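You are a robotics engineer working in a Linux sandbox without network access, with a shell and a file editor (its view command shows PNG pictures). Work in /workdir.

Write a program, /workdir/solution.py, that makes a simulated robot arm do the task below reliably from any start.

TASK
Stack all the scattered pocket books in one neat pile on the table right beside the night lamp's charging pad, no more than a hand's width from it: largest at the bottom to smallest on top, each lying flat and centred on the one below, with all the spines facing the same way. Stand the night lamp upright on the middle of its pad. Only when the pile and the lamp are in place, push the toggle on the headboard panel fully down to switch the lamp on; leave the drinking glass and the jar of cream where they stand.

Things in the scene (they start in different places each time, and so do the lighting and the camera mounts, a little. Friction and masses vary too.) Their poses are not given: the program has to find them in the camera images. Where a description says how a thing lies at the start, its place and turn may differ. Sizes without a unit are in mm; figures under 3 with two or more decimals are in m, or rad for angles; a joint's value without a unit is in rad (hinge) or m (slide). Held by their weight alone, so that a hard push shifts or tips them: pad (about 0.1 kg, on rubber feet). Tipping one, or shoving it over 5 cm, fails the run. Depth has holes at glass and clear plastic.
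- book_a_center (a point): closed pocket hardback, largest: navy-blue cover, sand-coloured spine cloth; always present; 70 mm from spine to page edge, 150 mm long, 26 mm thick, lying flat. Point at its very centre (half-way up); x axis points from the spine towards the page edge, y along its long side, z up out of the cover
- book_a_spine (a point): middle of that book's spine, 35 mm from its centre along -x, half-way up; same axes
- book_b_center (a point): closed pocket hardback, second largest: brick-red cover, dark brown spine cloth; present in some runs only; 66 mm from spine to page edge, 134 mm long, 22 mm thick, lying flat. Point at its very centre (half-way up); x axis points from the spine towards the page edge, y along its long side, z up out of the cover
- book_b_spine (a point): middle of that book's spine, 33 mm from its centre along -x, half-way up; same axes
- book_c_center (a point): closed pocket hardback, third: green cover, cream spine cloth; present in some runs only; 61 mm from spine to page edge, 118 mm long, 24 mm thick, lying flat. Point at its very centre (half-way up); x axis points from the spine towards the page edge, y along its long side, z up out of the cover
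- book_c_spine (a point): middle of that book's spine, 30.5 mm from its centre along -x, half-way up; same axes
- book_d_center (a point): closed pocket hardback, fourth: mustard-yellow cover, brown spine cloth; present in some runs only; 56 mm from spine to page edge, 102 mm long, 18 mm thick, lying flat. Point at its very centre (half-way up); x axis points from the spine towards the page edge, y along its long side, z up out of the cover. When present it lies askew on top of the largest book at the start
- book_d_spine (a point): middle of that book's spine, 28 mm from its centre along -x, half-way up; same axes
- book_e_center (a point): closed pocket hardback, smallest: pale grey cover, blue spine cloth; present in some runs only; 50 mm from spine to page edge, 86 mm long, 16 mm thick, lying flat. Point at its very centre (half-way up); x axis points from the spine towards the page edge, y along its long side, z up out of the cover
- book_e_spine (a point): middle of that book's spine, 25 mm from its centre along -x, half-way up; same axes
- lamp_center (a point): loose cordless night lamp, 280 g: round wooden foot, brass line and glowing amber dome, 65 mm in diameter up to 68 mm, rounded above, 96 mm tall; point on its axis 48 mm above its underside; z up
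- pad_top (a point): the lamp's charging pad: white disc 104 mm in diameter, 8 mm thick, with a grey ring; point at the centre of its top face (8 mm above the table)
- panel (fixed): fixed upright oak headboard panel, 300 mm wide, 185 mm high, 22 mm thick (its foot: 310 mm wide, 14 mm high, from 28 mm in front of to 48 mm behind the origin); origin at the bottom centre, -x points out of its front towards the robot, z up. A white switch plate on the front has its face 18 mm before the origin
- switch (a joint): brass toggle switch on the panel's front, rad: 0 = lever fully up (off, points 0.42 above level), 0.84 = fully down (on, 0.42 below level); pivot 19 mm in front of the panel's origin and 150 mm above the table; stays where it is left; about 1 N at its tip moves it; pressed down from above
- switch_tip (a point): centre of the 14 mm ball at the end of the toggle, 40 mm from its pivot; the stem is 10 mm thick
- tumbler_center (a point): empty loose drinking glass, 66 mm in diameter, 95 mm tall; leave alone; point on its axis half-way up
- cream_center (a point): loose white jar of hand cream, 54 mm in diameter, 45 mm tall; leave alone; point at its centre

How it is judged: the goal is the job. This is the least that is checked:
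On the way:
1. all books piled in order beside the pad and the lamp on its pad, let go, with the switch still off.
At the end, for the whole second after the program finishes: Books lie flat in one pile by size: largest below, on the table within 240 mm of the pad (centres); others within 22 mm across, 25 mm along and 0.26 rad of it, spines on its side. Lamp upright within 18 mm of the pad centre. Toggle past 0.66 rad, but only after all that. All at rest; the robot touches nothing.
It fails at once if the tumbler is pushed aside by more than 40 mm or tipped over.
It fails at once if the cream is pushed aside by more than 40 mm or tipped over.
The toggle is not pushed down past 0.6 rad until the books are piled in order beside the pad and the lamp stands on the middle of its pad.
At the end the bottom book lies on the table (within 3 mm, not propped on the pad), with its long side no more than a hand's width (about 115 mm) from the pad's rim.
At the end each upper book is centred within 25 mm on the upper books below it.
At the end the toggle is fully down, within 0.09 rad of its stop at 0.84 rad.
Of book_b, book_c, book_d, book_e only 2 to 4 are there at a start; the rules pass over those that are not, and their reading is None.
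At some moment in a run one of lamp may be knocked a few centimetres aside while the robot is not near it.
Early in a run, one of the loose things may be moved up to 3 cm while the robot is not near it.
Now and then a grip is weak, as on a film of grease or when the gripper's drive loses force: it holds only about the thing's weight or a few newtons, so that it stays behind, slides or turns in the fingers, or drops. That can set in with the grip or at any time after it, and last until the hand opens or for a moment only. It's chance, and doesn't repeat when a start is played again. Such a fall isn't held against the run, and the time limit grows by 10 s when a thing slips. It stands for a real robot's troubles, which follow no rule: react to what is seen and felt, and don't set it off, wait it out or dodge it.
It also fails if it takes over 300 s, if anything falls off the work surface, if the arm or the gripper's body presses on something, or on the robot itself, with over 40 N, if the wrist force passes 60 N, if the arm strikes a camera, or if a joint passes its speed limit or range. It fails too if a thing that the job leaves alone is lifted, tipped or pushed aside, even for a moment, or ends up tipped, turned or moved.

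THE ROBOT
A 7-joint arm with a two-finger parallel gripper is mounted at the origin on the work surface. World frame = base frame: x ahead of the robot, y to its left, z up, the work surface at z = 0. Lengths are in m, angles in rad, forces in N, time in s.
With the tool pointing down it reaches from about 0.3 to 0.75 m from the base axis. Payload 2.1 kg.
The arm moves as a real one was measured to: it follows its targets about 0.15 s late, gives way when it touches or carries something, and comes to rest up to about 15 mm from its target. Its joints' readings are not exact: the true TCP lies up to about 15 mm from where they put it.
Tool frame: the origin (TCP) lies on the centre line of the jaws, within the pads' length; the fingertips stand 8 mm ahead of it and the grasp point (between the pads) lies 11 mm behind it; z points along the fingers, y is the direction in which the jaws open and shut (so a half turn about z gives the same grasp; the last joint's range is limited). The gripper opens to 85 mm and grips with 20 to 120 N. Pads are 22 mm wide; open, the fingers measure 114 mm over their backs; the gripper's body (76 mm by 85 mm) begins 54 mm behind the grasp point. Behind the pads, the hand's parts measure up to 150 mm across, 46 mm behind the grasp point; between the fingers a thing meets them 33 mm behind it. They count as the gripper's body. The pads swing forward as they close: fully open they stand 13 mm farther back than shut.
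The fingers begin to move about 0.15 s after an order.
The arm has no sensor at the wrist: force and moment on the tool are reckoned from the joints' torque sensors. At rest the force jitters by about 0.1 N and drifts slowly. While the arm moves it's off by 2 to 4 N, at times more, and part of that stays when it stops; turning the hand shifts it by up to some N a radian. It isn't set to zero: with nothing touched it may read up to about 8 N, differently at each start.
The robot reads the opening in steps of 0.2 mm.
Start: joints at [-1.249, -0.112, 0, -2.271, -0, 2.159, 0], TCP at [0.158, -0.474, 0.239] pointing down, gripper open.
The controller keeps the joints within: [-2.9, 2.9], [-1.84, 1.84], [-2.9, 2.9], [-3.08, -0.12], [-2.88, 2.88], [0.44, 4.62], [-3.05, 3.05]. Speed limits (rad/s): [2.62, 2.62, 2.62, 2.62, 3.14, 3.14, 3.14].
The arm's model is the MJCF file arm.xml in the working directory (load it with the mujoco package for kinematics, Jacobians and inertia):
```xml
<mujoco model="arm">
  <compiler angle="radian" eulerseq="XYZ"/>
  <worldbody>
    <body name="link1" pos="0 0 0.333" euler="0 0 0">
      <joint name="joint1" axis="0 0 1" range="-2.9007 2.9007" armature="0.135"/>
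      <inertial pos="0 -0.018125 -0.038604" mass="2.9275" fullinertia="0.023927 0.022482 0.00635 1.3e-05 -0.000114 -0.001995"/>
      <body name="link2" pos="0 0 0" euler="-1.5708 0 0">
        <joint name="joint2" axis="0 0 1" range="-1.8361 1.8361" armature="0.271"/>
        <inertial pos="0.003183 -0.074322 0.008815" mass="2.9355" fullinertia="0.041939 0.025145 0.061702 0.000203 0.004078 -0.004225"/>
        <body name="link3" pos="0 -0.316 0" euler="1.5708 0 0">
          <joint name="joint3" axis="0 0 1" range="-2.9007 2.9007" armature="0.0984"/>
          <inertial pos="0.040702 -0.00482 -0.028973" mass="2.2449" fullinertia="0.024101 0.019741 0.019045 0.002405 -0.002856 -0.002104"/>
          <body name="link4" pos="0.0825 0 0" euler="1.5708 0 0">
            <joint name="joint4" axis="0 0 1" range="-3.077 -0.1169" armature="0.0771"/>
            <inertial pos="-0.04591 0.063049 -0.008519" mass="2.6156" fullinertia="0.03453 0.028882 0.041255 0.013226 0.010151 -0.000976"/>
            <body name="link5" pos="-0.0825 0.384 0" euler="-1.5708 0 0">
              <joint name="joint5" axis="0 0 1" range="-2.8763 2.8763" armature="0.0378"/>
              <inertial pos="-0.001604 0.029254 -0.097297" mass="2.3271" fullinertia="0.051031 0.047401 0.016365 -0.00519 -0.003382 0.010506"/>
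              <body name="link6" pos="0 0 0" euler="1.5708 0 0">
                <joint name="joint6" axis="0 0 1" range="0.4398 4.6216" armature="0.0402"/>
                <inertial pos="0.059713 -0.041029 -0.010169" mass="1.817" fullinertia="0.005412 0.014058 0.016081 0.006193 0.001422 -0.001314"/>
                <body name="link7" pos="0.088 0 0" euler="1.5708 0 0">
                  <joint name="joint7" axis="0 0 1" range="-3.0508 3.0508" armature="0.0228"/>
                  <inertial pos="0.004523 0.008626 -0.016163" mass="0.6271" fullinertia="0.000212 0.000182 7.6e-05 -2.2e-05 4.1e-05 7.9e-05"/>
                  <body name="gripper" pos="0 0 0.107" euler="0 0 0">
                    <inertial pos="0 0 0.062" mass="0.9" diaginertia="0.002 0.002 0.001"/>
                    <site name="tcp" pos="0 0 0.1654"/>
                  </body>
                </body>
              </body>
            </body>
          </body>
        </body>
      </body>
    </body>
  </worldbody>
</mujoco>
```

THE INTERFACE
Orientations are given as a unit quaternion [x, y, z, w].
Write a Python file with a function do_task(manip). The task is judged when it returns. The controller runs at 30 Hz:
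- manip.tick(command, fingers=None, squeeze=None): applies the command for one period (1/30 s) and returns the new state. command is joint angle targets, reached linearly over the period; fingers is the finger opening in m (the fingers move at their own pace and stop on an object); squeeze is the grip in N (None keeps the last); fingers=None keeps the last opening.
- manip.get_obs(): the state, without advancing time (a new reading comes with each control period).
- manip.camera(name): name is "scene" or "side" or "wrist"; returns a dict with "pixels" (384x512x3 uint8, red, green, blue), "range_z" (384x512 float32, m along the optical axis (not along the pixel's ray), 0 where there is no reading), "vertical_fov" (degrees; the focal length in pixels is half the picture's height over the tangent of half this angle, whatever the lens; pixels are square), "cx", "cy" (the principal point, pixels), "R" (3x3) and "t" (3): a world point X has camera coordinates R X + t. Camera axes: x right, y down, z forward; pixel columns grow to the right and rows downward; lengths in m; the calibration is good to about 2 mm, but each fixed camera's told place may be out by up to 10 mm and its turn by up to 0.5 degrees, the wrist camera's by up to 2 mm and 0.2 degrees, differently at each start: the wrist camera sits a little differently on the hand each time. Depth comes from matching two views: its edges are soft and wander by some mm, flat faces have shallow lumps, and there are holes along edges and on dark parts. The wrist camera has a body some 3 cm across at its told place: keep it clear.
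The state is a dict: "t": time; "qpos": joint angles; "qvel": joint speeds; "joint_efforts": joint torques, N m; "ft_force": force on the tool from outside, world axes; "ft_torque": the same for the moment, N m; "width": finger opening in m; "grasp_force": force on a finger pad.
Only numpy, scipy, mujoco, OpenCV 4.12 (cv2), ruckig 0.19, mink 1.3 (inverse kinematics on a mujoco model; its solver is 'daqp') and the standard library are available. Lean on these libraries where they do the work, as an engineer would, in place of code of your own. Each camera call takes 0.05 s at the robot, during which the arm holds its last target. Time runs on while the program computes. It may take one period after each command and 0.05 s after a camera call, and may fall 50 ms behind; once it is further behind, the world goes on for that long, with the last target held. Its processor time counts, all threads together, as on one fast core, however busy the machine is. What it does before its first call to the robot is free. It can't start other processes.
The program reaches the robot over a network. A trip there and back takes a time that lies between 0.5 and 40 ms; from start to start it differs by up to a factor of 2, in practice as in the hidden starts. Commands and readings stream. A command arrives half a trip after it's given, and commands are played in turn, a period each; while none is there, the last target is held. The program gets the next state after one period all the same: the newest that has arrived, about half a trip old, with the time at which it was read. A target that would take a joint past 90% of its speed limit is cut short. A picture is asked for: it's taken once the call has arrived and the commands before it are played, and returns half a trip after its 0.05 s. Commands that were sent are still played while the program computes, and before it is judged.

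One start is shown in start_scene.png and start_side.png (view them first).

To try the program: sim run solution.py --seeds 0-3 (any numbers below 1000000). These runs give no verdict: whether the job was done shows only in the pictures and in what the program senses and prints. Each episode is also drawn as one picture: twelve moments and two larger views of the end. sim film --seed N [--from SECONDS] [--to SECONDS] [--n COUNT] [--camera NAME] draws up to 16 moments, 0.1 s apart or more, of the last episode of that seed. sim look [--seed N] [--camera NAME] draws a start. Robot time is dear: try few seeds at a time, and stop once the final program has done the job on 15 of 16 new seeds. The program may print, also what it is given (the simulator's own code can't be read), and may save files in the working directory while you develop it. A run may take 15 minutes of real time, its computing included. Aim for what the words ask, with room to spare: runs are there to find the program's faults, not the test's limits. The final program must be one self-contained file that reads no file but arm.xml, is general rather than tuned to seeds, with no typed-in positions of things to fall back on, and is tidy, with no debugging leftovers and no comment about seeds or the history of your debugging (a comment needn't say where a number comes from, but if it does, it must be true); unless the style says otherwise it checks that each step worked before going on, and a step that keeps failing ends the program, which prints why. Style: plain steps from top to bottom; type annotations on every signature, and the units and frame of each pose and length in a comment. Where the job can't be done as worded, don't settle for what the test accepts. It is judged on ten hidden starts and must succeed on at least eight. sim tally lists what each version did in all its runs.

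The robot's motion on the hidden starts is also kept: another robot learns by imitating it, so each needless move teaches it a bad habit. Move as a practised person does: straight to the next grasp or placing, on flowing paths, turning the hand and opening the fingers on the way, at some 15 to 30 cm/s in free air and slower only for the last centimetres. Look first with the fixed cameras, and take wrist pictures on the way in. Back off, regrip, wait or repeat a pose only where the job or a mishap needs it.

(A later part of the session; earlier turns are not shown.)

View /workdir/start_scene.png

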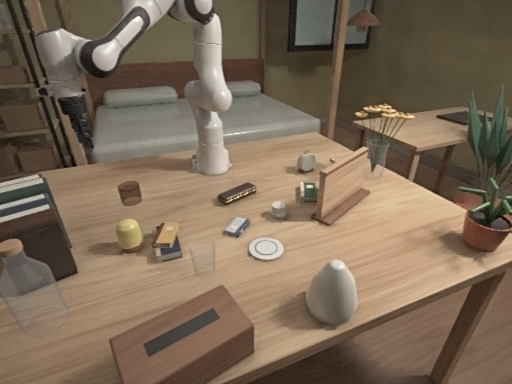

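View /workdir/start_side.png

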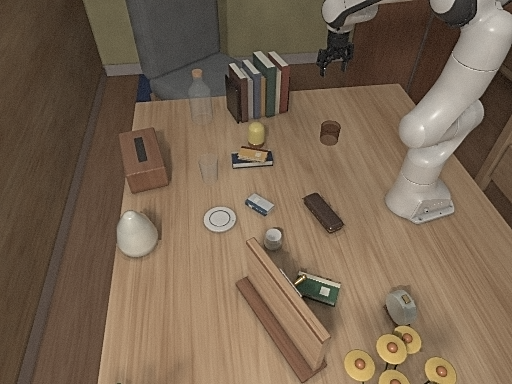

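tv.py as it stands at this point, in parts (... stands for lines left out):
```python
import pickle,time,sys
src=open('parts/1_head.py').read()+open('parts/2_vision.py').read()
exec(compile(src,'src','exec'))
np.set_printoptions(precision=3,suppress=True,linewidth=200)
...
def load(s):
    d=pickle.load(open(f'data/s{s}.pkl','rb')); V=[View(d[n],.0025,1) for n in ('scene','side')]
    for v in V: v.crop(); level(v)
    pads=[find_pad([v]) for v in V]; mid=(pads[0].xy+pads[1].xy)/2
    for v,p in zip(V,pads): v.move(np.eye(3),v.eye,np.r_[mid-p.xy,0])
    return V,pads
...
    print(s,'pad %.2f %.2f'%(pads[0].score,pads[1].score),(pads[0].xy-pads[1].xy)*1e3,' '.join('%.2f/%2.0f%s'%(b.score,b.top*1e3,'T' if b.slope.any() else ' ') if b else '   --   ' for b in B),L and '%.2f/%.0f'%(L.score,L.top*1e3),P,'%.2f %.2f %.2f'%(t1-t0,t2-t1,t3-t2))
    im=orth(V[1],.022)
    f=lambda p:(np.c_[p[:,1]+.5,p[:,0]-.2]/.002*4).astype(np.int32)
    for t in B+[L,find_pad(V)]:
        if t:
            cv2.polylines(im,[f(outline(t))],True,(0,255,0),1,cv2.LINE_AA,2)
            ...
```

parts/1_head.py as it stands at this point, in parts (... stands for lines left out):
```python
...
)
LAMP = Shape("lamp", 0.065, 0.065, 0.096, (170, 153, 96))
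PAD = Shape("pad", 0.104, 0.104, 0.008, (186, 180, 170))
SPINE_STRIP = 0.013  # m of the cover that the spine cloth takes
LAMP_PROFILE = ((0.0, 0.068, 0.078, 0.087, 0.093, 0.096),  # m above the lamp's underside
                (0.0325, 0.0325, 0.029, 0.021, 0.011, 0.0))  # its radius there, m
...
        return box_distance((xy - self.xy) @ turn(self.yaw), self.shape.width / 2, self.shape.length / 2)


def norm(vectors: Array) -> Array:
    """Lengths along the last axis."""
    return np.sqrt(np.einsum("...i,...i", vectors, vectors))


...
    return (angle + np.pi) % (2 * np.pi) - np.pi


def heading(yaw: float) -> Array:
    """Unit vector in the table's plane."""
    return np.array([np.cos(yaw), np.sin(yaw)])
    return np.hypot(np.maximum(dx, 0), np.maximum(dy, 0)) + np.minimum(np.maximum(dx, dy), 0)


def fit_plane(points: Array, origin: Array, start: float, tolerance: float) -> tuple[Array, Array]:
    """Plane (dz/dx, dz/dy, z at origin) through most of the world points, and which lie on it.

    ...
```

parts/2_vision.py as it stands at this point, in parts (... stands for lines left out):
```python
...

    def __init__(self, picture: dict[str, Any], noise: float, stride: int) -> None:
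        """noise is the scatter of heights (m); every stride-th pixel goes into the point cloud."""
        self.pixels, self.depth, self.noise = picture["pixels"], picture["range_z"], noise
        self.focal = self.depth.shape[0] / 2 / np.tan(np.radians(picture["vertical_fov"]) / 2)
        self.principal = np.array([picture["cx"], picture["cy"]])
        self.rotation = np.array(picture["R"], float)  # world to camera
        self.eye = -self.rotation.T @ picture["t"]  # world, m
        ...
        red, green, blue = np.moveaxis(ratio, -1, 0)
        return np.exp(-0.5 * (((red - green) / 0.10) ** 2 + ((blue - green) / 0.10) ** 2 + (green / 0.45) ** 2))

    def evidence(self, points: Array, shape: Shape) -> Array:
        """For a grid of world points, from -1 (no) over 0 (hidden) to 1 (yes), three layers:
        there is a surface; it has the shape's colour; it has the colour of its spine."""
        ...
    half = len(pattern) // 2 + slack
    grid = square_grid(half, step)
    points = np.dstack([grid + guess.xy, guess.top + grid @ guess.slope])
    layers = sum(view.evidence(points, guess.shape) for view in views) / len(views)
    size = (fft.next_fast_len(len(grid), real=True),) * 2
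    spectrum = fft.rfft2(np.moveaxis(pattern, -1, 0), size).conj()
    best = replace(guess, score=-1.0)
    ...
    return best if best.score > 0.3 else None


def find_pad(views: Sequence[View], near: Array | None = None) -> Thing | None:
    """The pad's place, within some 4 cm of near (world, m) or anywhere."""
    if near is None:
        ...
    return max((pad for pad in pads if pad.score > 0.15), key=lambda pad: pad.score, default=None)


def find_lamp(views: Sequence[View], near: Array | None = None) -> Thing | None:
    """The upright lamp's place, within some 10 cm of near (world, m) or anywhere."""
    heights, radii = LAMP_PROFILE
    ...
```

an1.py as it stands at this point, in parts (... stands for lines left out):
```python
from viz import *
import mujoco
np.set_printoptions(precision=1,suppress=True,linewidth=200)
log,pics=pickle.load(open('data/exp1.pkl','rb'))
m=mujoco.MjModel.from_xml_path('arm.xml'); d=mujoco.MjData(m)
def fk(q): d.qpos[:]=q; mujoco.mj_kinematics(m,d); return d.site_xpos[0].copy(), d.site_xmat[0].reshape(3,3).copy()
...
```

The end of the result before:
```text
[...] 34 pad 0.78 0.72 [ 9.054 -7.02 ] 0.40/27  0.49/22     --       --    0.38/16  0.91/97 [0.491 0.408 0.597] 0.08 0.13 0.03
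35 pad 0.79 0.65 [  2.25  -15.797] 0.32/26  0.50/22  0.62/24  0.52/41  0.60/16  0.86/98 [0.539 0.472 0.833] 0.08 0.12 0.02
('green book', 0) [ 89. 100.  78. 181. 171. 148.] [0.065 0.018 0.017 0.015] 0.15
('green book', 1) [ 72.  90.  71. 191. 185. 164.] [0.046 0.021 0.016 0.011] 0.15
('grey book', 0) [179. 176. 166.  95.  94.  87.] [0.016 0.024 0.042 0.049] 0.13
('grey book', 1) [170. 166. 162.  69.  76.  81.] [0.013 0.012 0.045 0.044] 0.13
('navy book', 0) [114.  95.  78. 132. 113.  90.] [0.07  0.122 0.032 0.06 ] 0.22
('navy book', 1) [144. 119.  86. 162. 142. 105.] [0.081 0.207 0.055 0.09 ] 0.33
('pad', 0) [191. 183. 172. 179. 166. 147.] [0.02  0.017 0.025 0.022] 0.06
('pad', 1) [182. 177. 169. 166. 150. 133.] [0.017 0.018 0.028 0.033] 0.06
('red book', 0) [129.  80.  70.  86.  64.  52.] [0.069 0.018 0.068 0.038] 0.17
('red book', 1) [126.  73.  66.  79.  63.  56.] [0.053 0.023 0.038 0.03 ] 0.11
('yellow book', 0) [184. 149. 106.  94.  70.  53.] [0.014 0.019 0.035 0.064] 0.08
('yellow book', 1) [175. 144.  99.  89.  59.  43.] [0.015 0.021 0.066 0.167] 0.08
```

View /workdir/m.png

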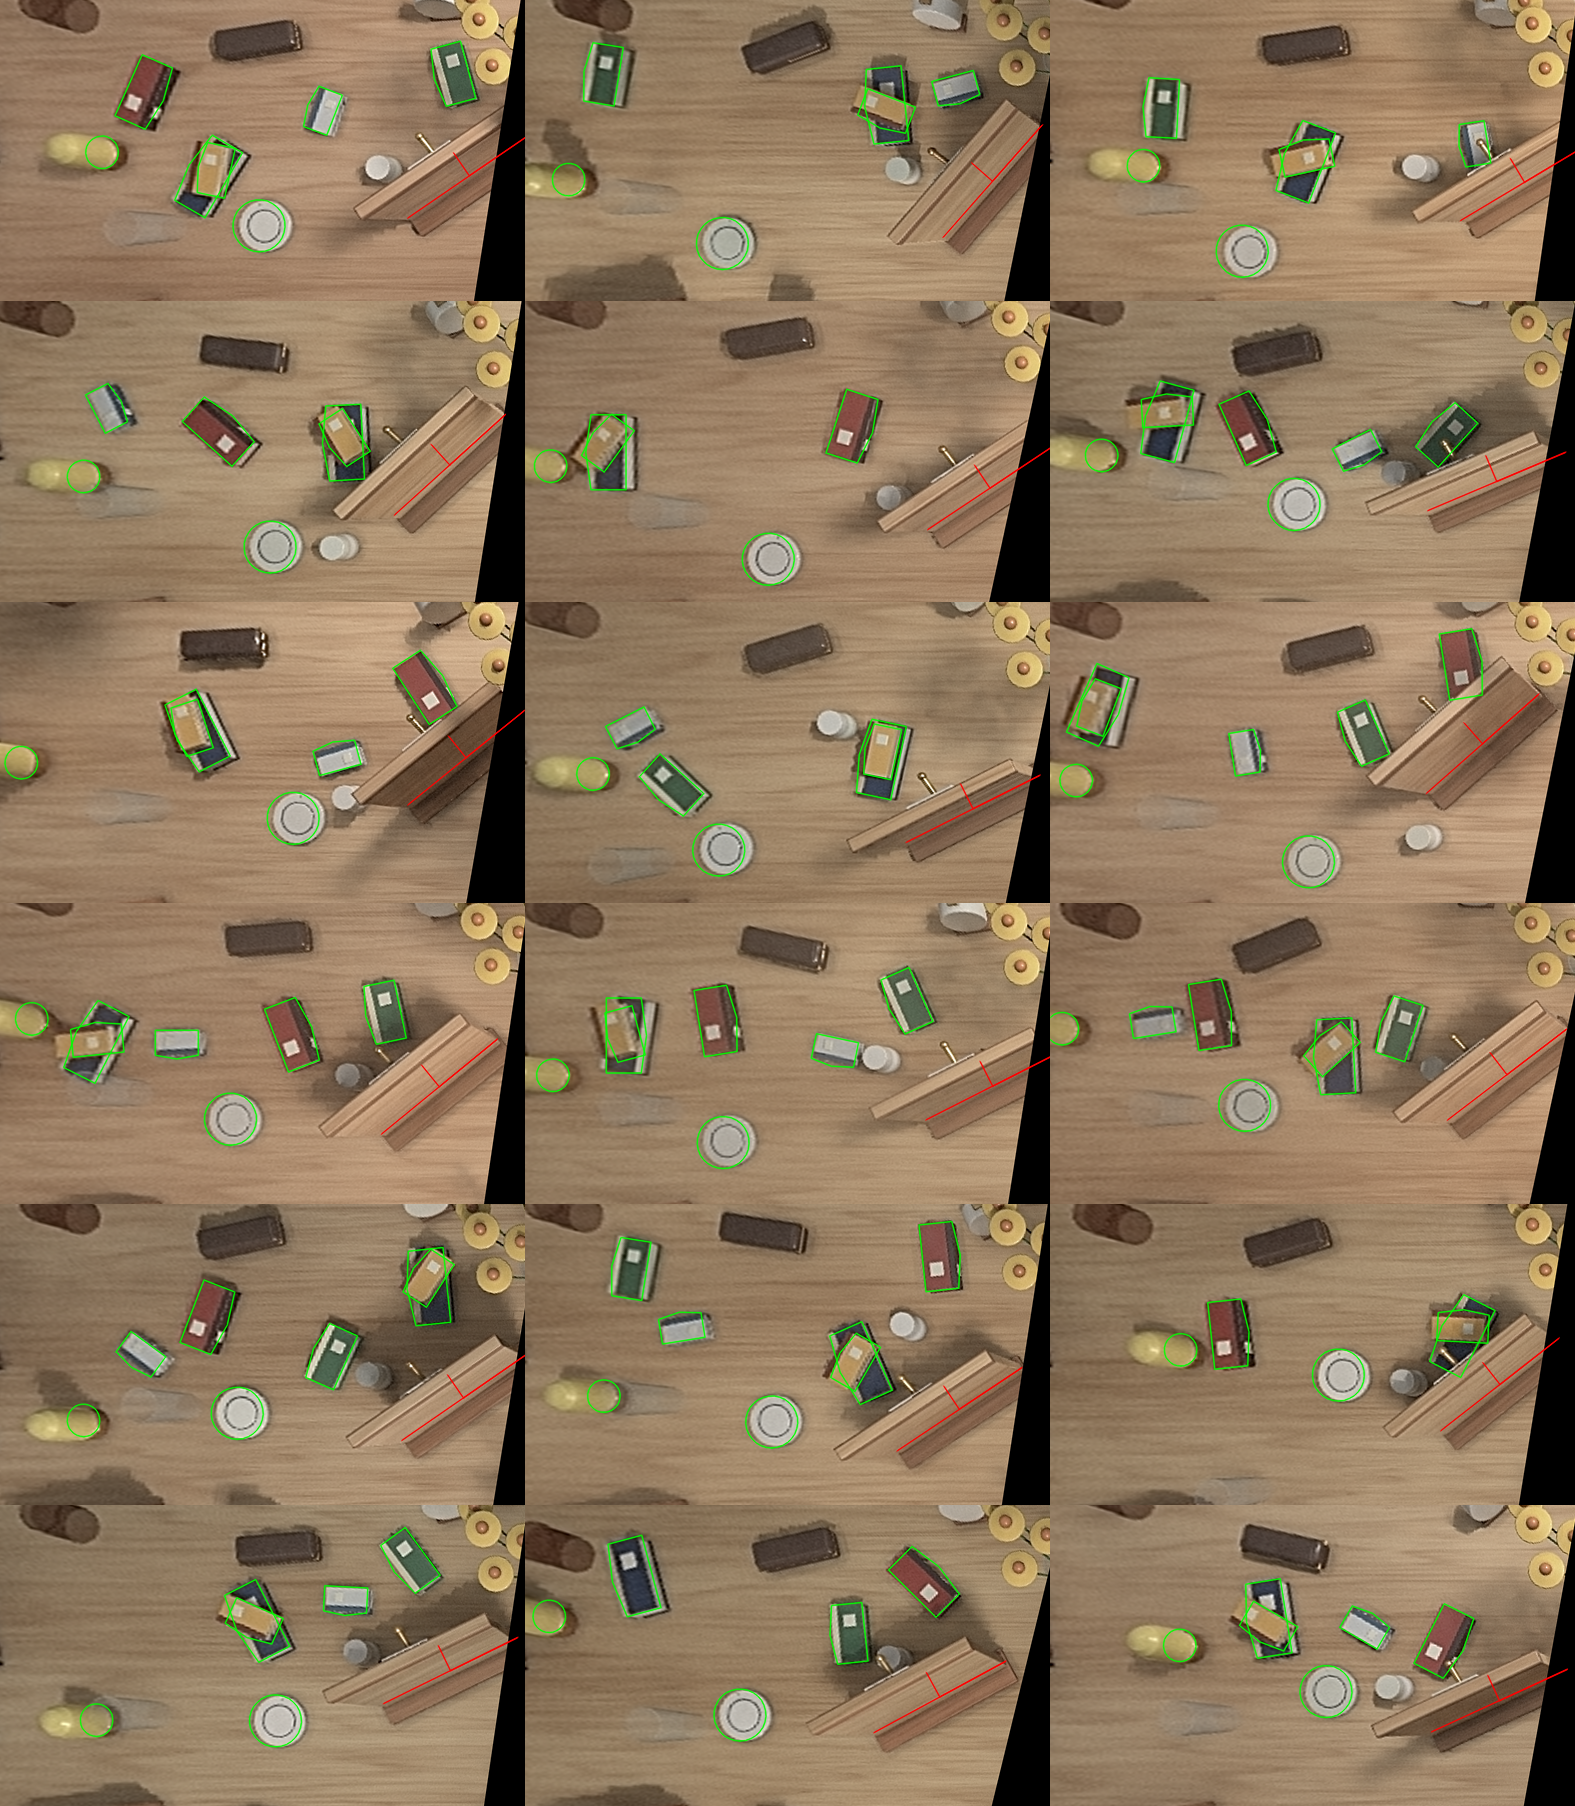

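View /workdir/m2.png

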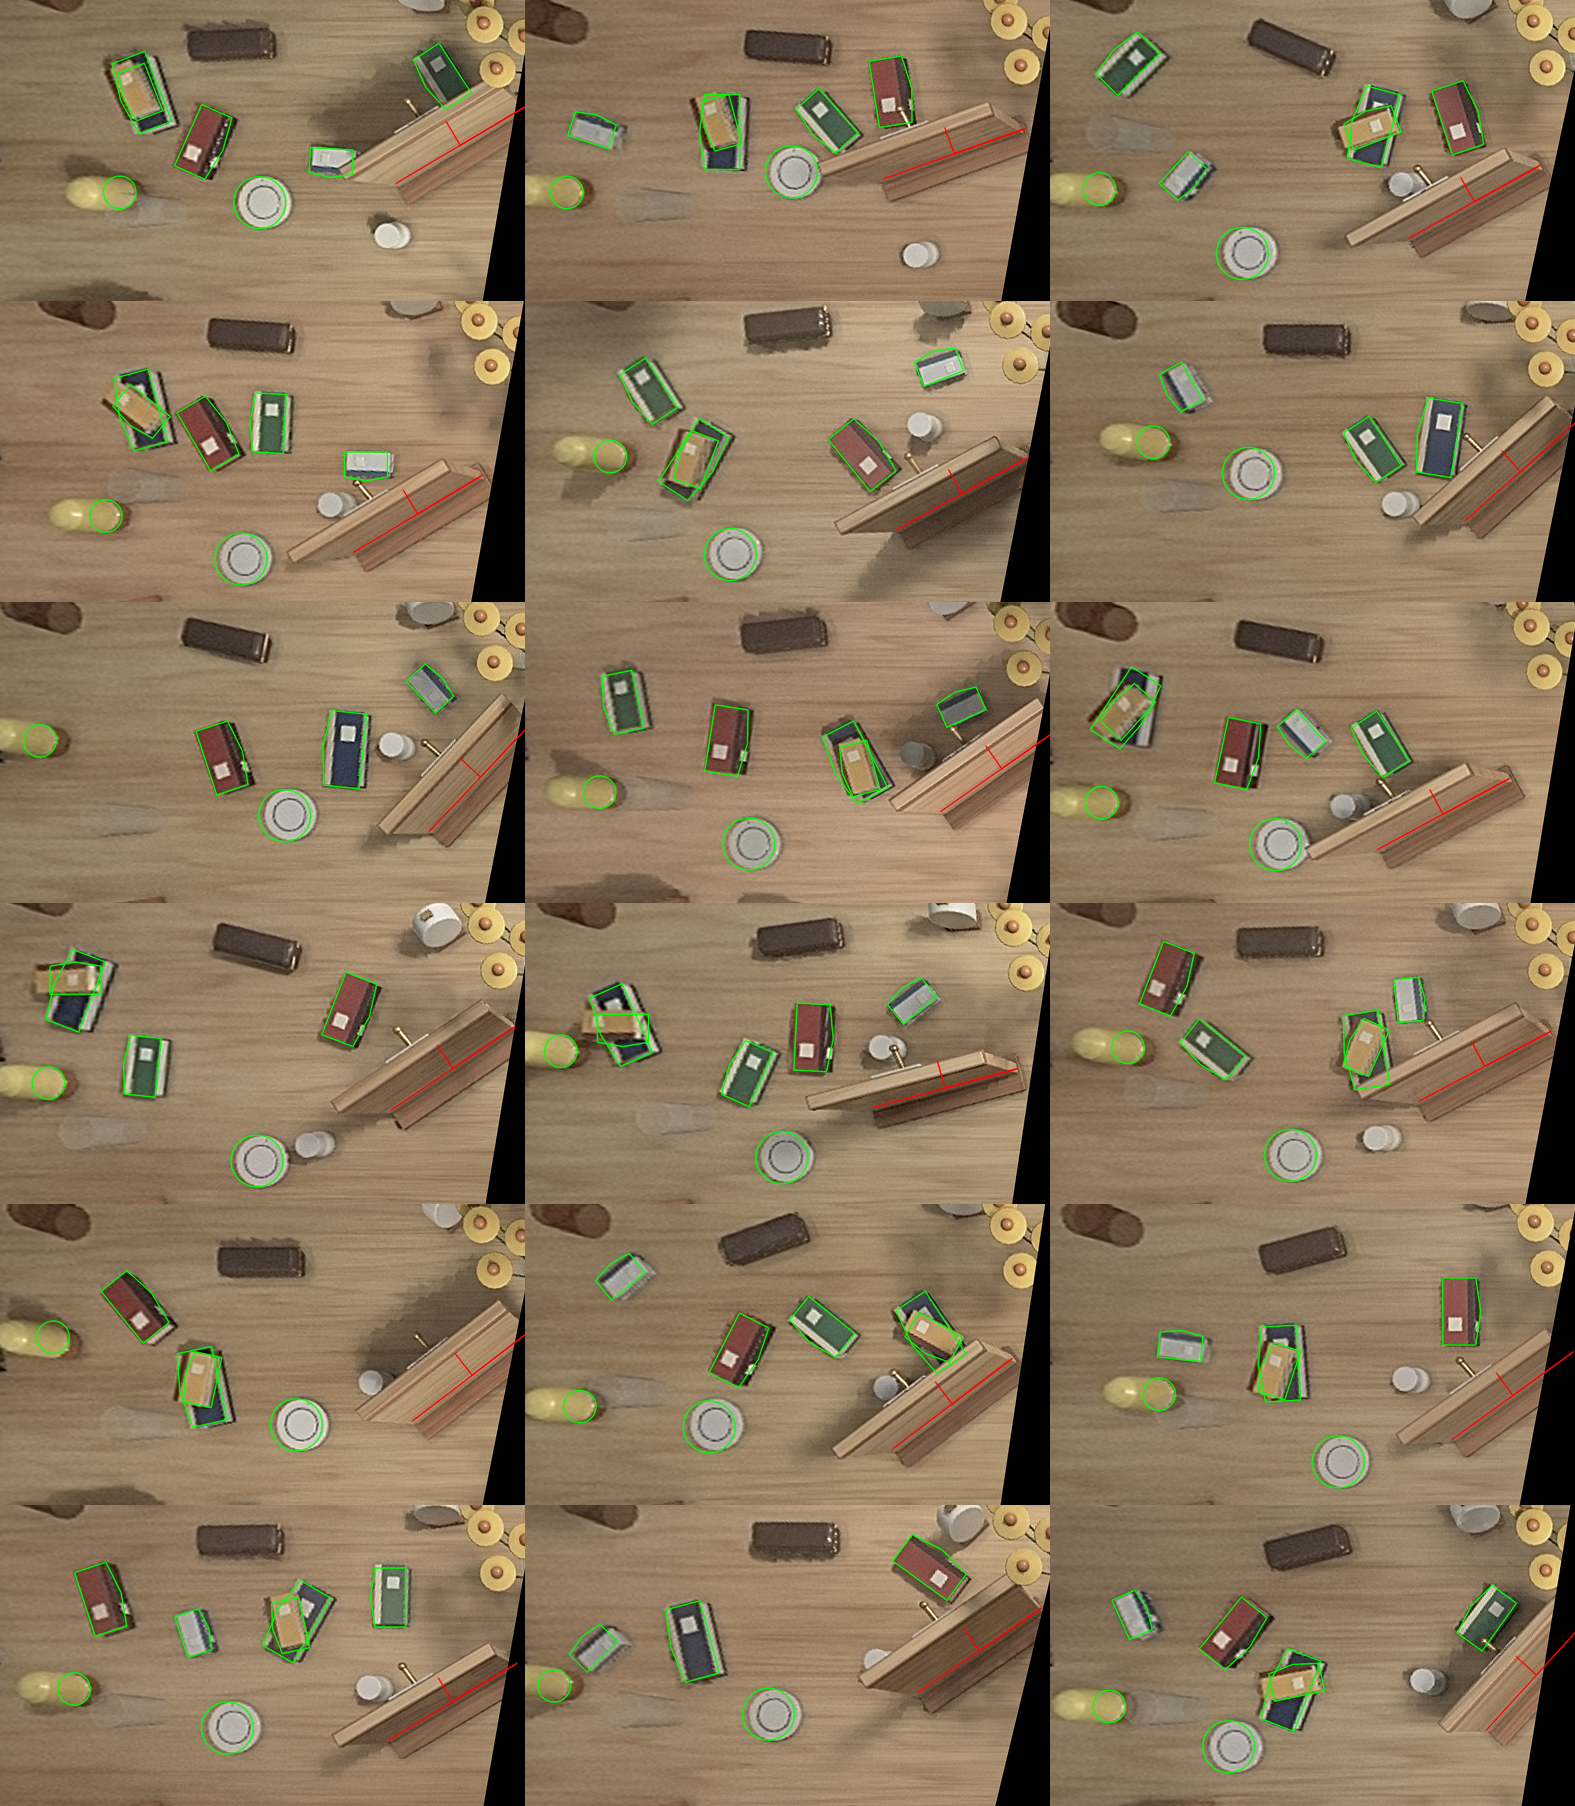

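```bash
cd /workdir; export OPENBLAS_NUM_THREADS=1; python - <<'E'
p='parts/1_head.py'; s=open(p).read()
s=s.replace('''SPINE_STRIP =''','''CREAM = Shape("jar of cream", 0.054, 0.054, 0.045, (186, 180, 170))
GLASS = Shape("glass", 0.066, 0.066, 0.095, TABLE_COLOUR)
SPINE_STRIP =''')
s=s.replace('''

def norm(vectors''','''
    def rim(self) -> Array:
        """World points (m) along the edge of its top, about 1 cm apart, and its middle."""
        half = np.array([self.shape.width, self.shape.length]) / 2
        if self.shape.spine is None:
            local = heading(np.arange(0, 2 * np.pi, 0.01 / half[0])).T * half[0]
        else:
            local = box_outline(half)
        offsets = np.vstack([local, [0, 0]]) @ turn(self.yaw).T
        return np.column_stack([self.xy + offsets, self.top + offsets @ self.slope])


def norm(vectors''',1)
s=s.replace("def heading(yaw: float) -> Array","def heading(yaw: float | Array) -> Array")
s=s.replace('''def fit_plane(''','''def box_outline(half: Array) -> Array:
    """Points about 1 cm apart around a rectangle with these half sizes (m) about the origin."""
    corners = half * np.array([[1, 1], [-1, 1], [-1, -1], [1, -1], [1, 1]])
    return np.vstack([np.linspace(a, b, 1 + int(norm(b - a) / 0.01), endpoint=False)
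                      for a, b in zip(corners, corners[1:])])


def fit_plane(''')
open(p,'w').write(s)
p='parts/2_vision.py'; s=open(p).read()
s=s.replace('''    layers = sum(view.evidence(points, guess.shape) for view in views) / len(views)
''','''    layers = np.array([view.evidence(points, guess.shape) for view in views])
    layers = layers.sum(axis=0) / np.maximum((layers[..., 1:2] != 0).sum(axis=0, dtype=np.float32), 1)
''')
s=s.replace('''    def evidence(self''','''    def sees_past(self, points: Array) -> tuple[Array, Array]:
        """For a grid of world points: where the camera sees beyond them, and where it has a hole."""
        pixel, depth = self.project(points)
        seen = cv2.remap(self.depth, pixel, None, cv2.INTER_NEAREST, borderValue=-1)
        return seen > depth, seen == 0

    def evidence(self''')
s=s.replace('''self.pixels, self.depth, self.noise = picture["pixels"], picture["range_z"], noise
''','''self.pixels, self.depth, self.noise = picture["pixels"], picture["range_z"], noise
        self.depth = np.where(self.depth > 0, self.depth, cv2.medianBlur(self.depth, 3))
''')
a=s.index("def find_pad("); b=s.index("def find_lamp(")
s=s[:a]+'''def find_disc(views: Sequence[View], shape: Shape, near: Array | None = None) -> Thing | None:
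    """The place of the pad or the jar by its round top, within some 4 cm of near (world, m) or anywhere."""
    places = [near]
    if near is None:
        points, areas = coloured_points(views, shape, shape.height - 0.006, shape.height + 0.006, None, 0)
        places = [clump[:, :2].mean(axis=0) for clump in clumps(points, areas, 0.7 * shape.width, 4)]
    fits = [match(views, Thing(shape, xy, shape.height), 0.044, np.zeros(1), 0.002) for xy in places]
    return max((fit for fit in fits if fit.score > 0.25), key=lambda fit: fit.score, default=None)


def find_glass(views: Sequence[View], near: Array | None = None) -> Thing | None:
    """The glass's place by its hole in the depth, within some 4 cm of near (world, m) or anywhere."""
    step = 0.004
    grid = square_grid(100, step) + np.mean(AREA, axis=1) if near is None else square_grid(20, step) + near
    fit = np.zeros(grid.shape[:2], np.float32)
    for height, radius, weight in ((0.005, 0.026, 1), (0.05, 0.030, 1), (0.093, 0.033, 1), (0.17, 0.020, -1)):
        disc = (norm(square_grid(9, step)) < radius).astype(np.float32)
        for view in views:
            past, hole = view.sees_past(np.dstack([grid, np.full(fit.shape, height)]))
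            fit += weight * cv2.filter2D(np.float32(hole) - past, -1, disc / disc.sum()) / (4 * len(views))
    if fit.max() < 0.6:
        return None
    peak = cv2.minMaxLoc(fit)[3][::-1]
    plateau = (fit > fit[peak] - 0.02) & (norm(grid - grid[peak]) < 0.02)
    return Thing(GLASS, grid[plateau].mean(axis=0), GLASS.height, score=fit[peak])


def find_clutter(views: Sequence[View]) -> Array:
    """Tops (world, m) of all that stands on the table, on a 1 cm grid: the columns that no camera
    sees past, which takes in clear things as well."""
    grid = np.stack(np.meshgrid(*(np.arange(low, high, 0.01) for low, high in AREA)), axis=-1)
    solid = np.ones(grid.shape[:2], bool)
    tops = np.zeros(solid.shape)
    for height in np.arange(0.012, 0.30, 0.01):
        for view in views:
            solid &= ~view.sees_past(np.dstack([grid, np.full(solid.shape, height)]))[0]
        tops[solid] = height + 0.01
    return np.column_stack([grid[tops > 0], tops[tops > 0]])


'''+s[b:]
s=s.replace("step = 0.004\n    grid = square_grid(100, step) + np.mean(AREA, axis=1) if","step = 0.004\n    grid = square_grid(125, step) + np.mean(AREA, axis=1) if")
open(p,'w').write(s)
s=open('tv.py').read().replace("find_pad([v])","find_disc([v],PAD)").replace("find_pad(V)","find_disc(V,PAD)")
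open('tv.py','w').write(s)
E
cat > tv2.py <<'E'
from tv import *
I=[]
for s in range(36):
    V,_=load(s); B=[find_book(V,b,.055) for b in BOOKS]
    if B[3] and B[3].bottom>.013: B[0]=fine_fit(V,rough_fit(V,Thing(BOOKS[0],B[3].xy,.026)))
    t0=time.process_time(); L=find_lamp(V); P=find_panel(V); G=find_glass(V); C=find_disc(V,CREAM); D=find_disc(V,PAD); K=find_clutter(V); t1=time.process_time()
    pan=box_outline(np.array([.02,.15]))@turn(P[2]).T+P[:2]
    oth={'lamp':L and L.rim(),'glass':G and G.rim(),'cream':C and C.rim(),'pad':D.rim(),'panel':pan}
    oth.update({'abcde'[i]:b.rim() for i,b in enumerate(B) if b})
    out=[]
    for i,b in enumerate(B):
        if not b: continue
        for n,r in oth.items():
            if r is None or n=='abcde'[i] or {n,'abcde'[i]}=={'a','d'}: continue
            loc=(r[:,:2]-b.xy)@turn(b.yaw); tall=n in('lamp','glass','panel')
            dd=box_distance(loc,.075 if tall else b.shape.width/2+.022,.02 if tall else .011).min()
            if dd<.025: out.append('%s-%s %.0f'%('abcde'[i],n,dd*1e3))
    print(s,' '.join('%.2f'%b.score if b else ' -- ' for b in B),'G',G and round(G.score,2),'C',C and round(C.score,2),'pad',D.xy,'%.2f'%(t1-t0),out,'lampgap %.0f'%((norm(G.xy-L.xy)-.066)*1e3))
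    im=np.zeros((76,127),np.uint8); im[np.round((K[:,0]-.15)/.01).astype(int),np.round((K[:,1]+.6)/.01).astype(int)]=np.clip(K[:,2]/.2*215+40,0,255)
    im=cv2.resize(cv2.applyColorMap(im,cv2.COLORMAP_TURBO),None,fx=4,fy=4,interpolation=0)
    for r in oth.values():
        if r is not None:
            for p in r: cv2.circle(im,(int((p[1]+.605)*400),int((p[0]-.145)*400)),1,(255,255,255))
    I.append(im)
cv2.imwrite('m.png',np.vstack([np.hstack(I[i:i+4]) for i in range(0,24,4)]))
log,pics=pickle.load(open('data/exp1.pkl','rb'))
for i,c in enumerate(pics[:14]):
    t0=time.process_time(); v=View(c,.0007,3); pl=v.find_table(v.eye[:2]); v.move(Rotation.from_rotvec([-pl[1],pl[0],0]).as_matrix(),np.r_[v.eye[:2],pl[2]],np.array([0,0,-pl[2]])); t1=time.process_time()
    R=[]
    for sh,n in zip(BOOKS,[(.54,-.07),(.376,-.2),(.338,.416),(.544,-.07),(.414,.156)]):
        t2=time.process_time(); b=find_book([v],sh,.06,np.array(n))
        if b: R.append('%s %s z%.1f y%.1f s%.2f %s %.0fms'%(sh.name[:4],(b.xy*1e3).round(1),b.top*1e3,np.degrees(b.yaw),b.score,b.slope.any(),(time.process_time()-t2)*1e3))
    for b in (find_lamp([v],np.array([.5,-.27])),find_disc([v],PAD,np.array([.64,.04]))):
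        if b: R.append('%s %s z%.1f s%.2f'%(b.shape.name,(b.xy*1e3).round(1),b.top*1e3,b.score))
    print(i,'%.0fms'%((t1-t0)*1e3),R)
    if i==1:
        b=find_lamp([v],np.array([.5,-.27])); p=v.points[(norm(v.points[:,:2]-b.xy)<.04)]; r=norm(p[:,:2]-b.xy)
        print([(round(z*1e3),round(np.median(r[abs(p[:,2]-z)<.001])*1e3,1)) for z in np.arange(.04,.098,.003)])
E
python tv2.py
```

View /workdir/m.png

```text
0 0.30 0.54 0.61 0.60 0.55 G 0.97 C 0.55 pad [0.651 0.017] 0.34 [] lampgap 130
1 0.32  --  0.57 0.60 0.68 G 0.95 C 0.51 pad [ 0.687 -0.106] 0.33 [] lampgap 119
2 0.34  --  0.48 0.55 0.56 G 0.98 C 0.58 pad [ 0.702 -0.116] 0.33 [] lampgap 31
3 0.32 0.56  --  0.60 0.49 G 0.98 C 0.52 pad [0.691 0.039] 0.38 [] lampgap 58
4 0.25 0.61  --  0.54  --  G 0.98 C 0.46 pad [ 0.716 -0.014] 0.33 ['a-lamp 10'] lampgap 224
5 0.31 0.55 0.61 0.50 0.61 G 0.97 C 0.47 pad [ 0.606 -0.012] 0.34 [] lampgap 160
6 0.24 0.43  --  0.54 0.42 G 0.98 C 0.49 pad [0.632 0.086] 0.33 ['e-cream 11'] lampgap 202
7 0.33  --  0.62 0.64 0.54 G 0.97 C 0.57 pad [ 0.695 -0.113] 0.34 ['d-cream 24'] lampgap 144
8 0.21 0.45 0.63 0.49 0.56 G 0.98 C 0.57 pad [0.719 0.016] 0.33 [] lampgap 184
9 0.29 0.47 0.61 0.52 0.51 G 0.96 C 0.49 pad [ 0.631 -0.04 ] 0.33 ['a-glass 14', 'd-glass 17'] lampgap 180
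10 0.22 0.42 0.60 0.52 0.42 G 0.97 C 0.49 pad [ 0.678 -0.104] 0.33 [] lampgap 162
11 0.30 0.49 0.67 0.62 0.51 G 0.97 C 0.45 pad [ 0.604 -0.112] 0.34 ['a-c 21', 'b-e 18'] lampgap 237
12 0.32 0.54 0.69 0.56 0.59 G 0.94 C 0.43 pad [ 0.618 -0.026] 0.33 ['c-cream 13'] lampgap 130
13 0.35 0.43 0.64 0.63 0.56 G 0.96 C 0.53 pad [ 0.635 -0.007] 0.35 [] lampgap 55
14 0.25 0.61  --  0.55  --  G 0.96 C 0.62 pad [0.541 0.076] 0.33 ['b-lamp -6'] lampgap 247
15 0.33  --  0.61 0.61 0.60 G 0.9 C 0.61 pad [0.631 0.05 ] 0.34 [] lampgap 40
16 0.46 0.51 0.61  --  0.31 G 0.96 C 0.54 pad [ 0.619 -0.071] 0.34 [] lampgap 285
17 0.28 0.61  --  0.60 0.54 G 0.97 C 0.55 pad [0.572 0.052] 0.35 [] lampgap 101
18 0.25 0.62 0.45 0.55 0.55 G 0.95 C 0.55 pad [0.602 0.019] 0.34 ['b-a 22'] lampgap 33
19 0.35 0.50 0.63 0.57 0.57 G 0.98 C 0.58 pad [0.543 0.033] 0.35 ['c-pad 19', 'e-lamp 25'] lampgap 153
20 0.29 0.62 0.60 0.56 0.68 G 0.97 C 0.54 pad [ 0.706 -0.116] 0.34 ['e-glass -8'] lampgap 78
21 0.30 0.41 0.67 0.57 0.60 G 0.97 C 0.57 pad [ 0.715 -0.018] 0.33 ['a-b 17'] lampgap 69
22 0.19 0.44 0.55 0.56 0.47 G 0.97 C 0.48 pad [ 0.706 -0.089] 0.33 [] lampgap 112
23 0.52  --  0.63  --  0.32 G 0.98 C 0.46 pad [ 0.544 -0.104] 0.34 ['a-e -10', 'e-a -6'] lampgap 76
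24 0.57 0.54  --   --  0.50 G 0.98 C 0.38 pad [0.626 0.068] 0.34 ['a-cream 20'] lampgap 191
25 0.28 0.48 0.59 0.62 0.49 G 0.98 C 0.4 pad [ 0.683 -0.054] 0.34 [] lampgap 80
26 0.25 0.47 0.56 0.53 0.50 G 0.97 C 0.45 pad [ 0.685 -0.048] 0.35 [] lampgap 122
27 0.35 0.63 0.65 0.50  --  G 0.97 C 0.64 pad [0.715 0.013] 0.36 [] lampgap 110
28 0.23 0.60 0.59 0.57 0.55 G 0.97 C 0.4 pad [0.708 0.013] 0.36 ['a-lamp 25'] lampgap 234
29 0.31 0.53 0.66 0.67 0.52 G 0.98 C 0.64 pad [ 0.703 -0.02 ] 0.35 ['c-glass -4', 'e-a 16'] lampgap 82
30 0.31 0.49  --  0.60  --  G 0.97 C 0.56 pad [0.641 0.092] 0.34 ['a-glass 12'] lampgap 210
31 0.23 0.54 0.55 0.49 0.44 G 0.97 C 0.53 pad [ 0.645 -0.132] 0.36 [] lampgap 77
32 0.29 0.63  --  0.62 0.49 G 0.98 C 0.53 pad [0.716 0.076] 0.35 ['e-lamp -2'] lampgap 53
33 0.22 0.56 0.50 0.64 0.59 G 0.97 C 0.36 pad [ 0.645 -0.046] 0.35 [] lampgap 91
34 0.44 0.49  --   --  0.38 G 0.99 C 0.54 pad [ 0.618 -0.014] 0.34 [] lampgap 163
35 0.38 0.49 0.65 0.55 0.59 G 0.97 C 0.6 pad [ 0.683 -0.143] 0.34 [] lampgap 84
0 6ms ['red  [ 386.8 -225.2] z22.0 y-113.0 s0.80 False 29ms', 'lamp [ 511.2 -307. ] z100.5 s0.96']
1 5ms ['navy [558.  -92.9] z26.0 y58.0 s0.34 False 34ms', 'red  [ 388.4 -222. ] z22.0 y-114.0 s0.47 False 34ms', 'lamp [ 511.9 -304.2] z99.0 s0.99']
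[(40, np.float64(32.0)), (43, np.float64(32.3)), (46, np.float64(31.9)), (49, np.float64(34.8)), (52, np.float64(32.1)), (55, np.float64(31.5)), (58, np.float64(32.2)), (61, np.float64(31.3)), (64, np.float64(31.7)), (67, np.float64(31.9)), (70, np.float64(31.3)), (73, np.float64(30.6)), (76, np.float64(29.9)), (79, np.float64(29.1)), (82, np.float64(27.9)), (85, np.float64(25.9)), (88, np.float64(23.5)), (91, np.float64(20.2)), (94, np.float64(14.0)), (97, np.float64(6.5))]
2 6ms ['red  [ 389.5 -222.5] z22.0 y-114.0 s0.83 False 36ms', 'lamp [ 512.1 -304.4] z98.8 s1.00']
3 6ms ['red  [ 388.5 -221.4] z22.0 y-114.0 s0.86 False 29ms']
4 6ms ['red  [ 387.9 -221.7] z22.0 y-114.0 s0.85 False 29ms']
5 4ms ['red  [ 387.8 -220.1] z22.0 y-114.0 s0.81 False 31ms']
6 4ms ['navy [559.2 -88. ] z26.0 y57.0 s0.44 False 30ms', 'red  [ 389.5 -218. ] z22.0 y-114.0 s0.74 False 32ms', 'yell [546.7 -71.2] z44.0 y78.0 s0.80 False 24ms', 'lamp [ 513.1 -300. ] z98.5 s0.98']
7 7ms ['navy [560.5 -86.9] z26.0 y57.0 s0.49 False 35ms', 'yell [547.7 -70.1] z43.9 y78.0 s0.86 False 23ms', 'pad [660.  16.] z8.0 s0.75']
8 4ms ['navy [560.3 -85.2] z26.0 y57.0 s0.49 False 29ms', 'yell [548.1 -68.4] z43.8 y78.0 s0.86 False 24ms', 'pad [660.  18.] z8.0 s0.95']
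9 4ms ['navy [560.1 -83.4] z26.0 y57.0 s0.30 False 47ms', 'yell [547.4 -67.2] z43.9 y78.0 s0.58 False 25ms', 'pad [660.  18.] z8.0 s0.95']
10 5ms ['yell [547.5 -64. ] z43.7 y78.0 s0.37 False 35ms', 'grey [430.2 149.1] z16.0 y71.0 s0.86 False 22ms']
11 6ms ['grey [429.2 151. ] z16.1 y71.0 s0.92 False 23ms']
12 5ms ['gree [359.8 415.4] z24.0 y106.0 s0.80 False 29ms', 'grey [430.5 153.5] z16.1 y71.0 s0.90 False 21ms']
13 5ms ['gree [357.5 417.5] z24.0 y105.0 s0.86 False 27ms']
```

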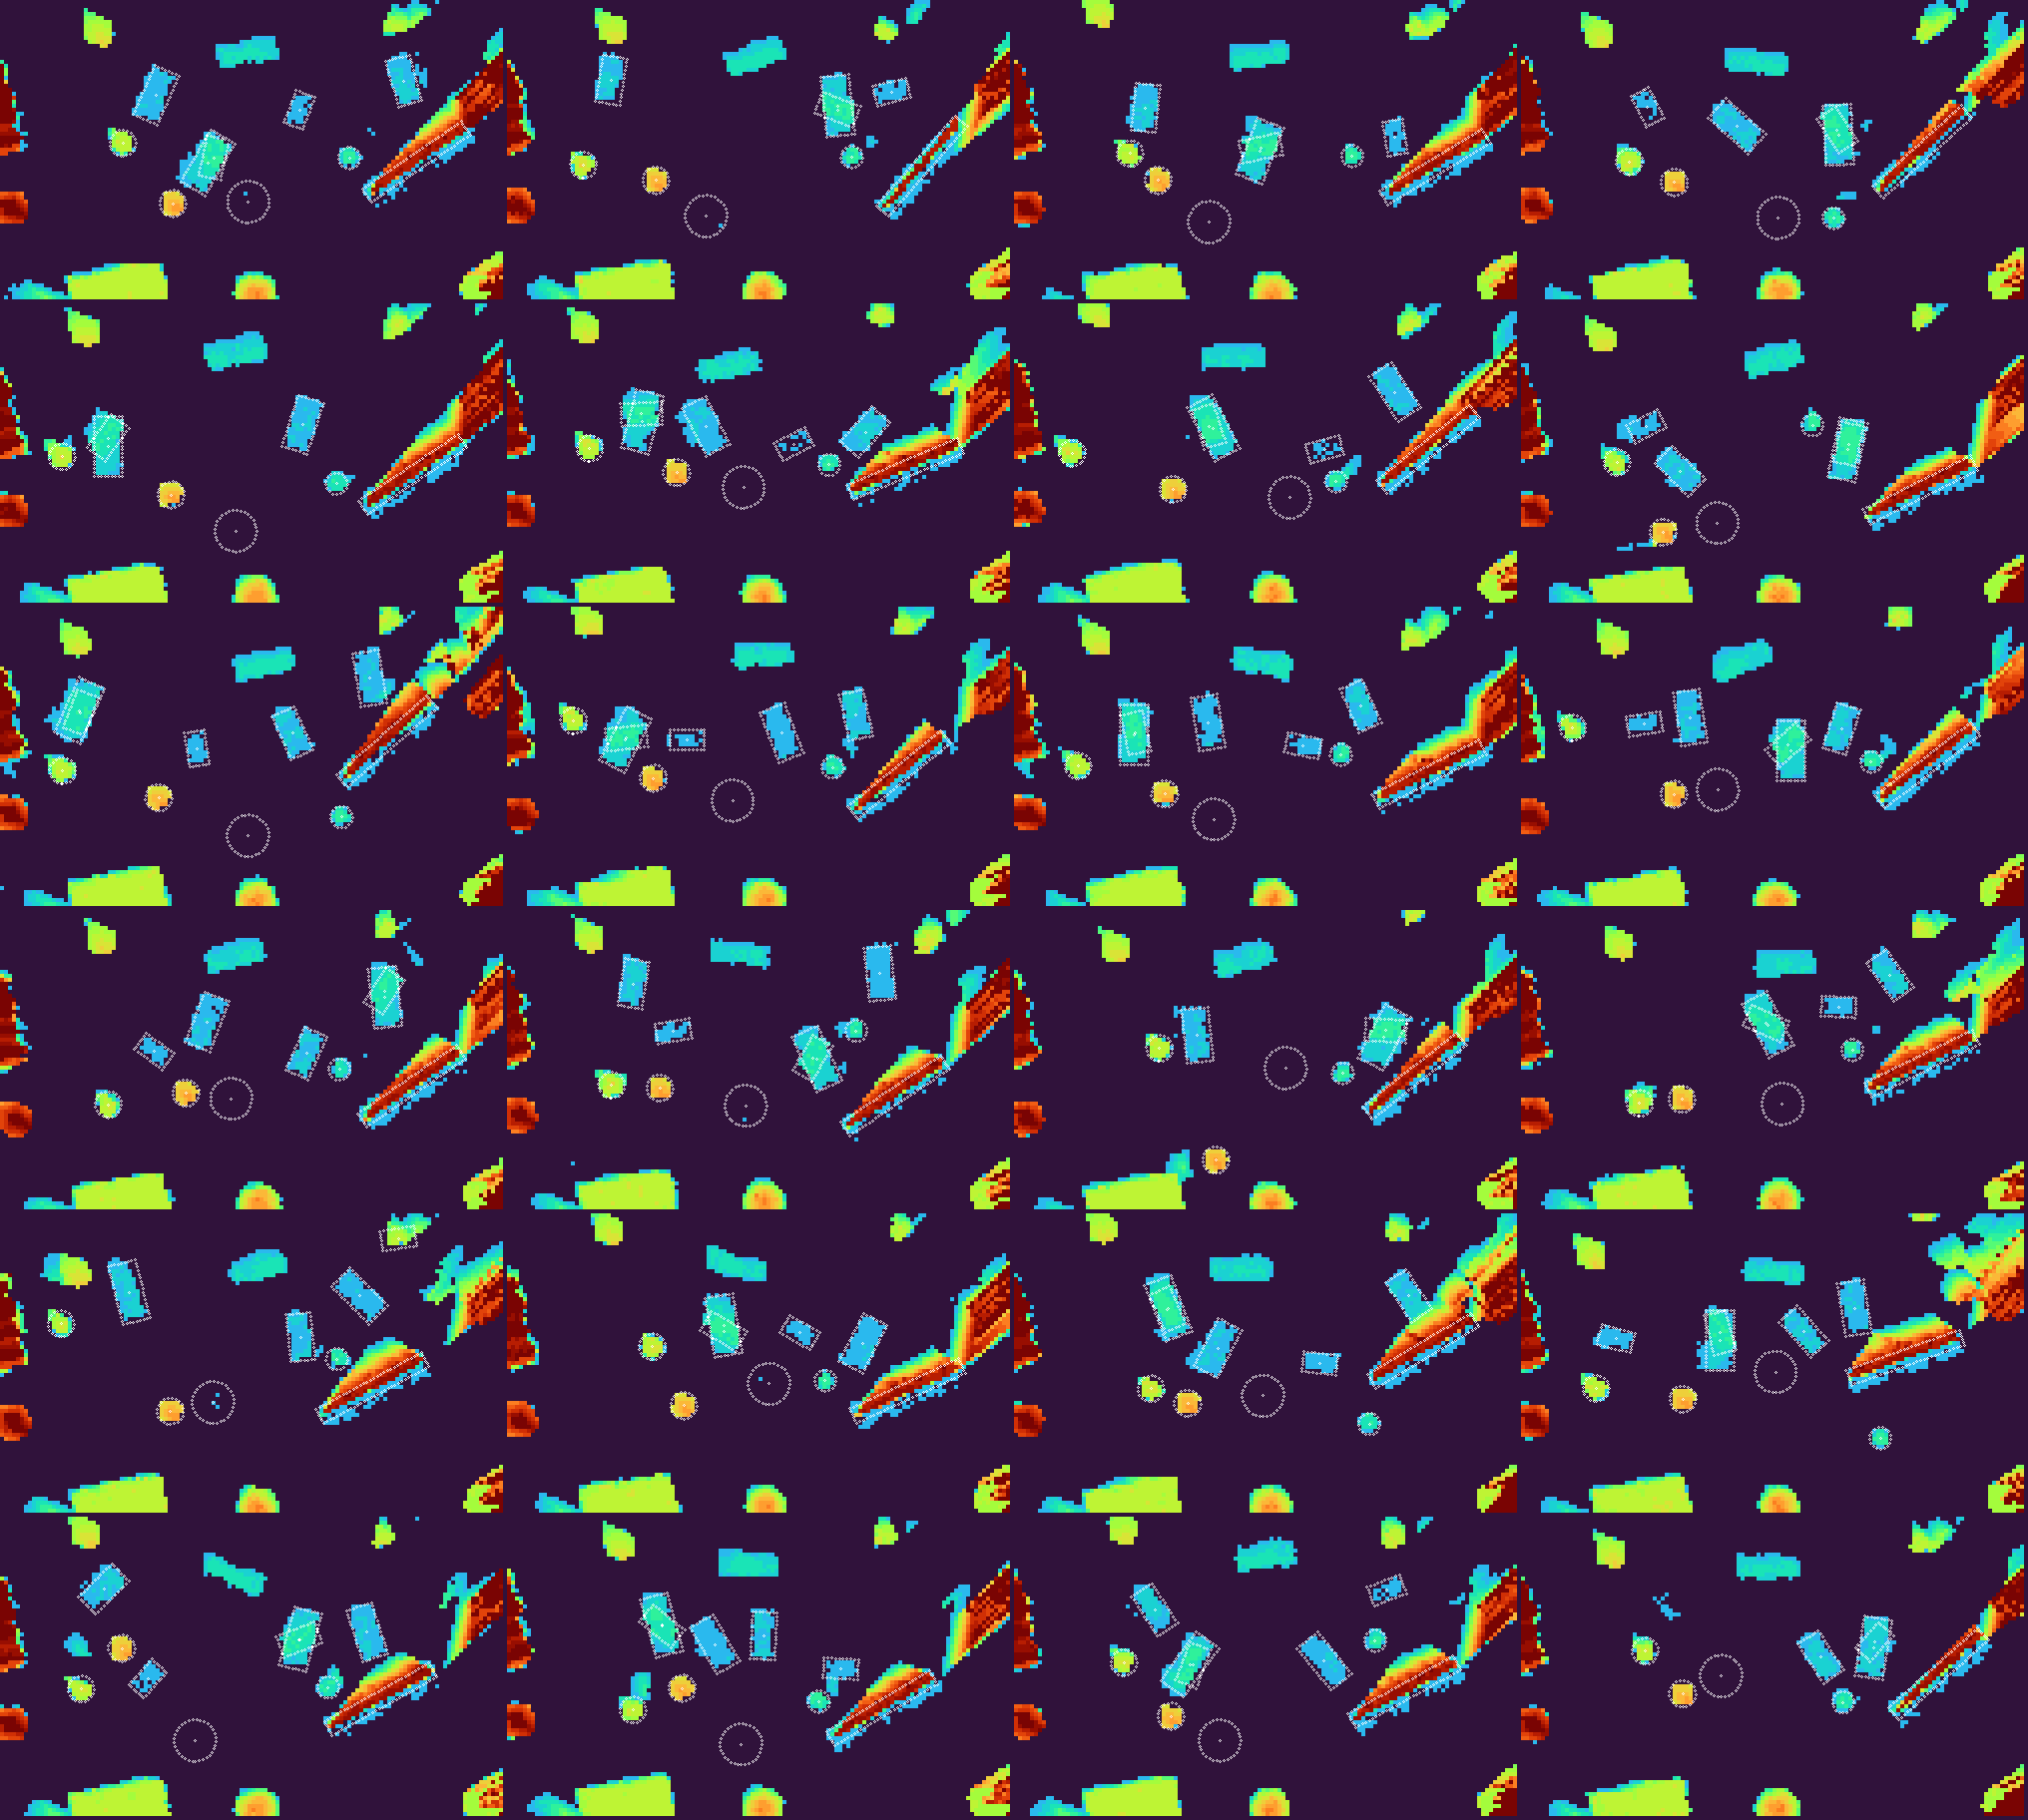

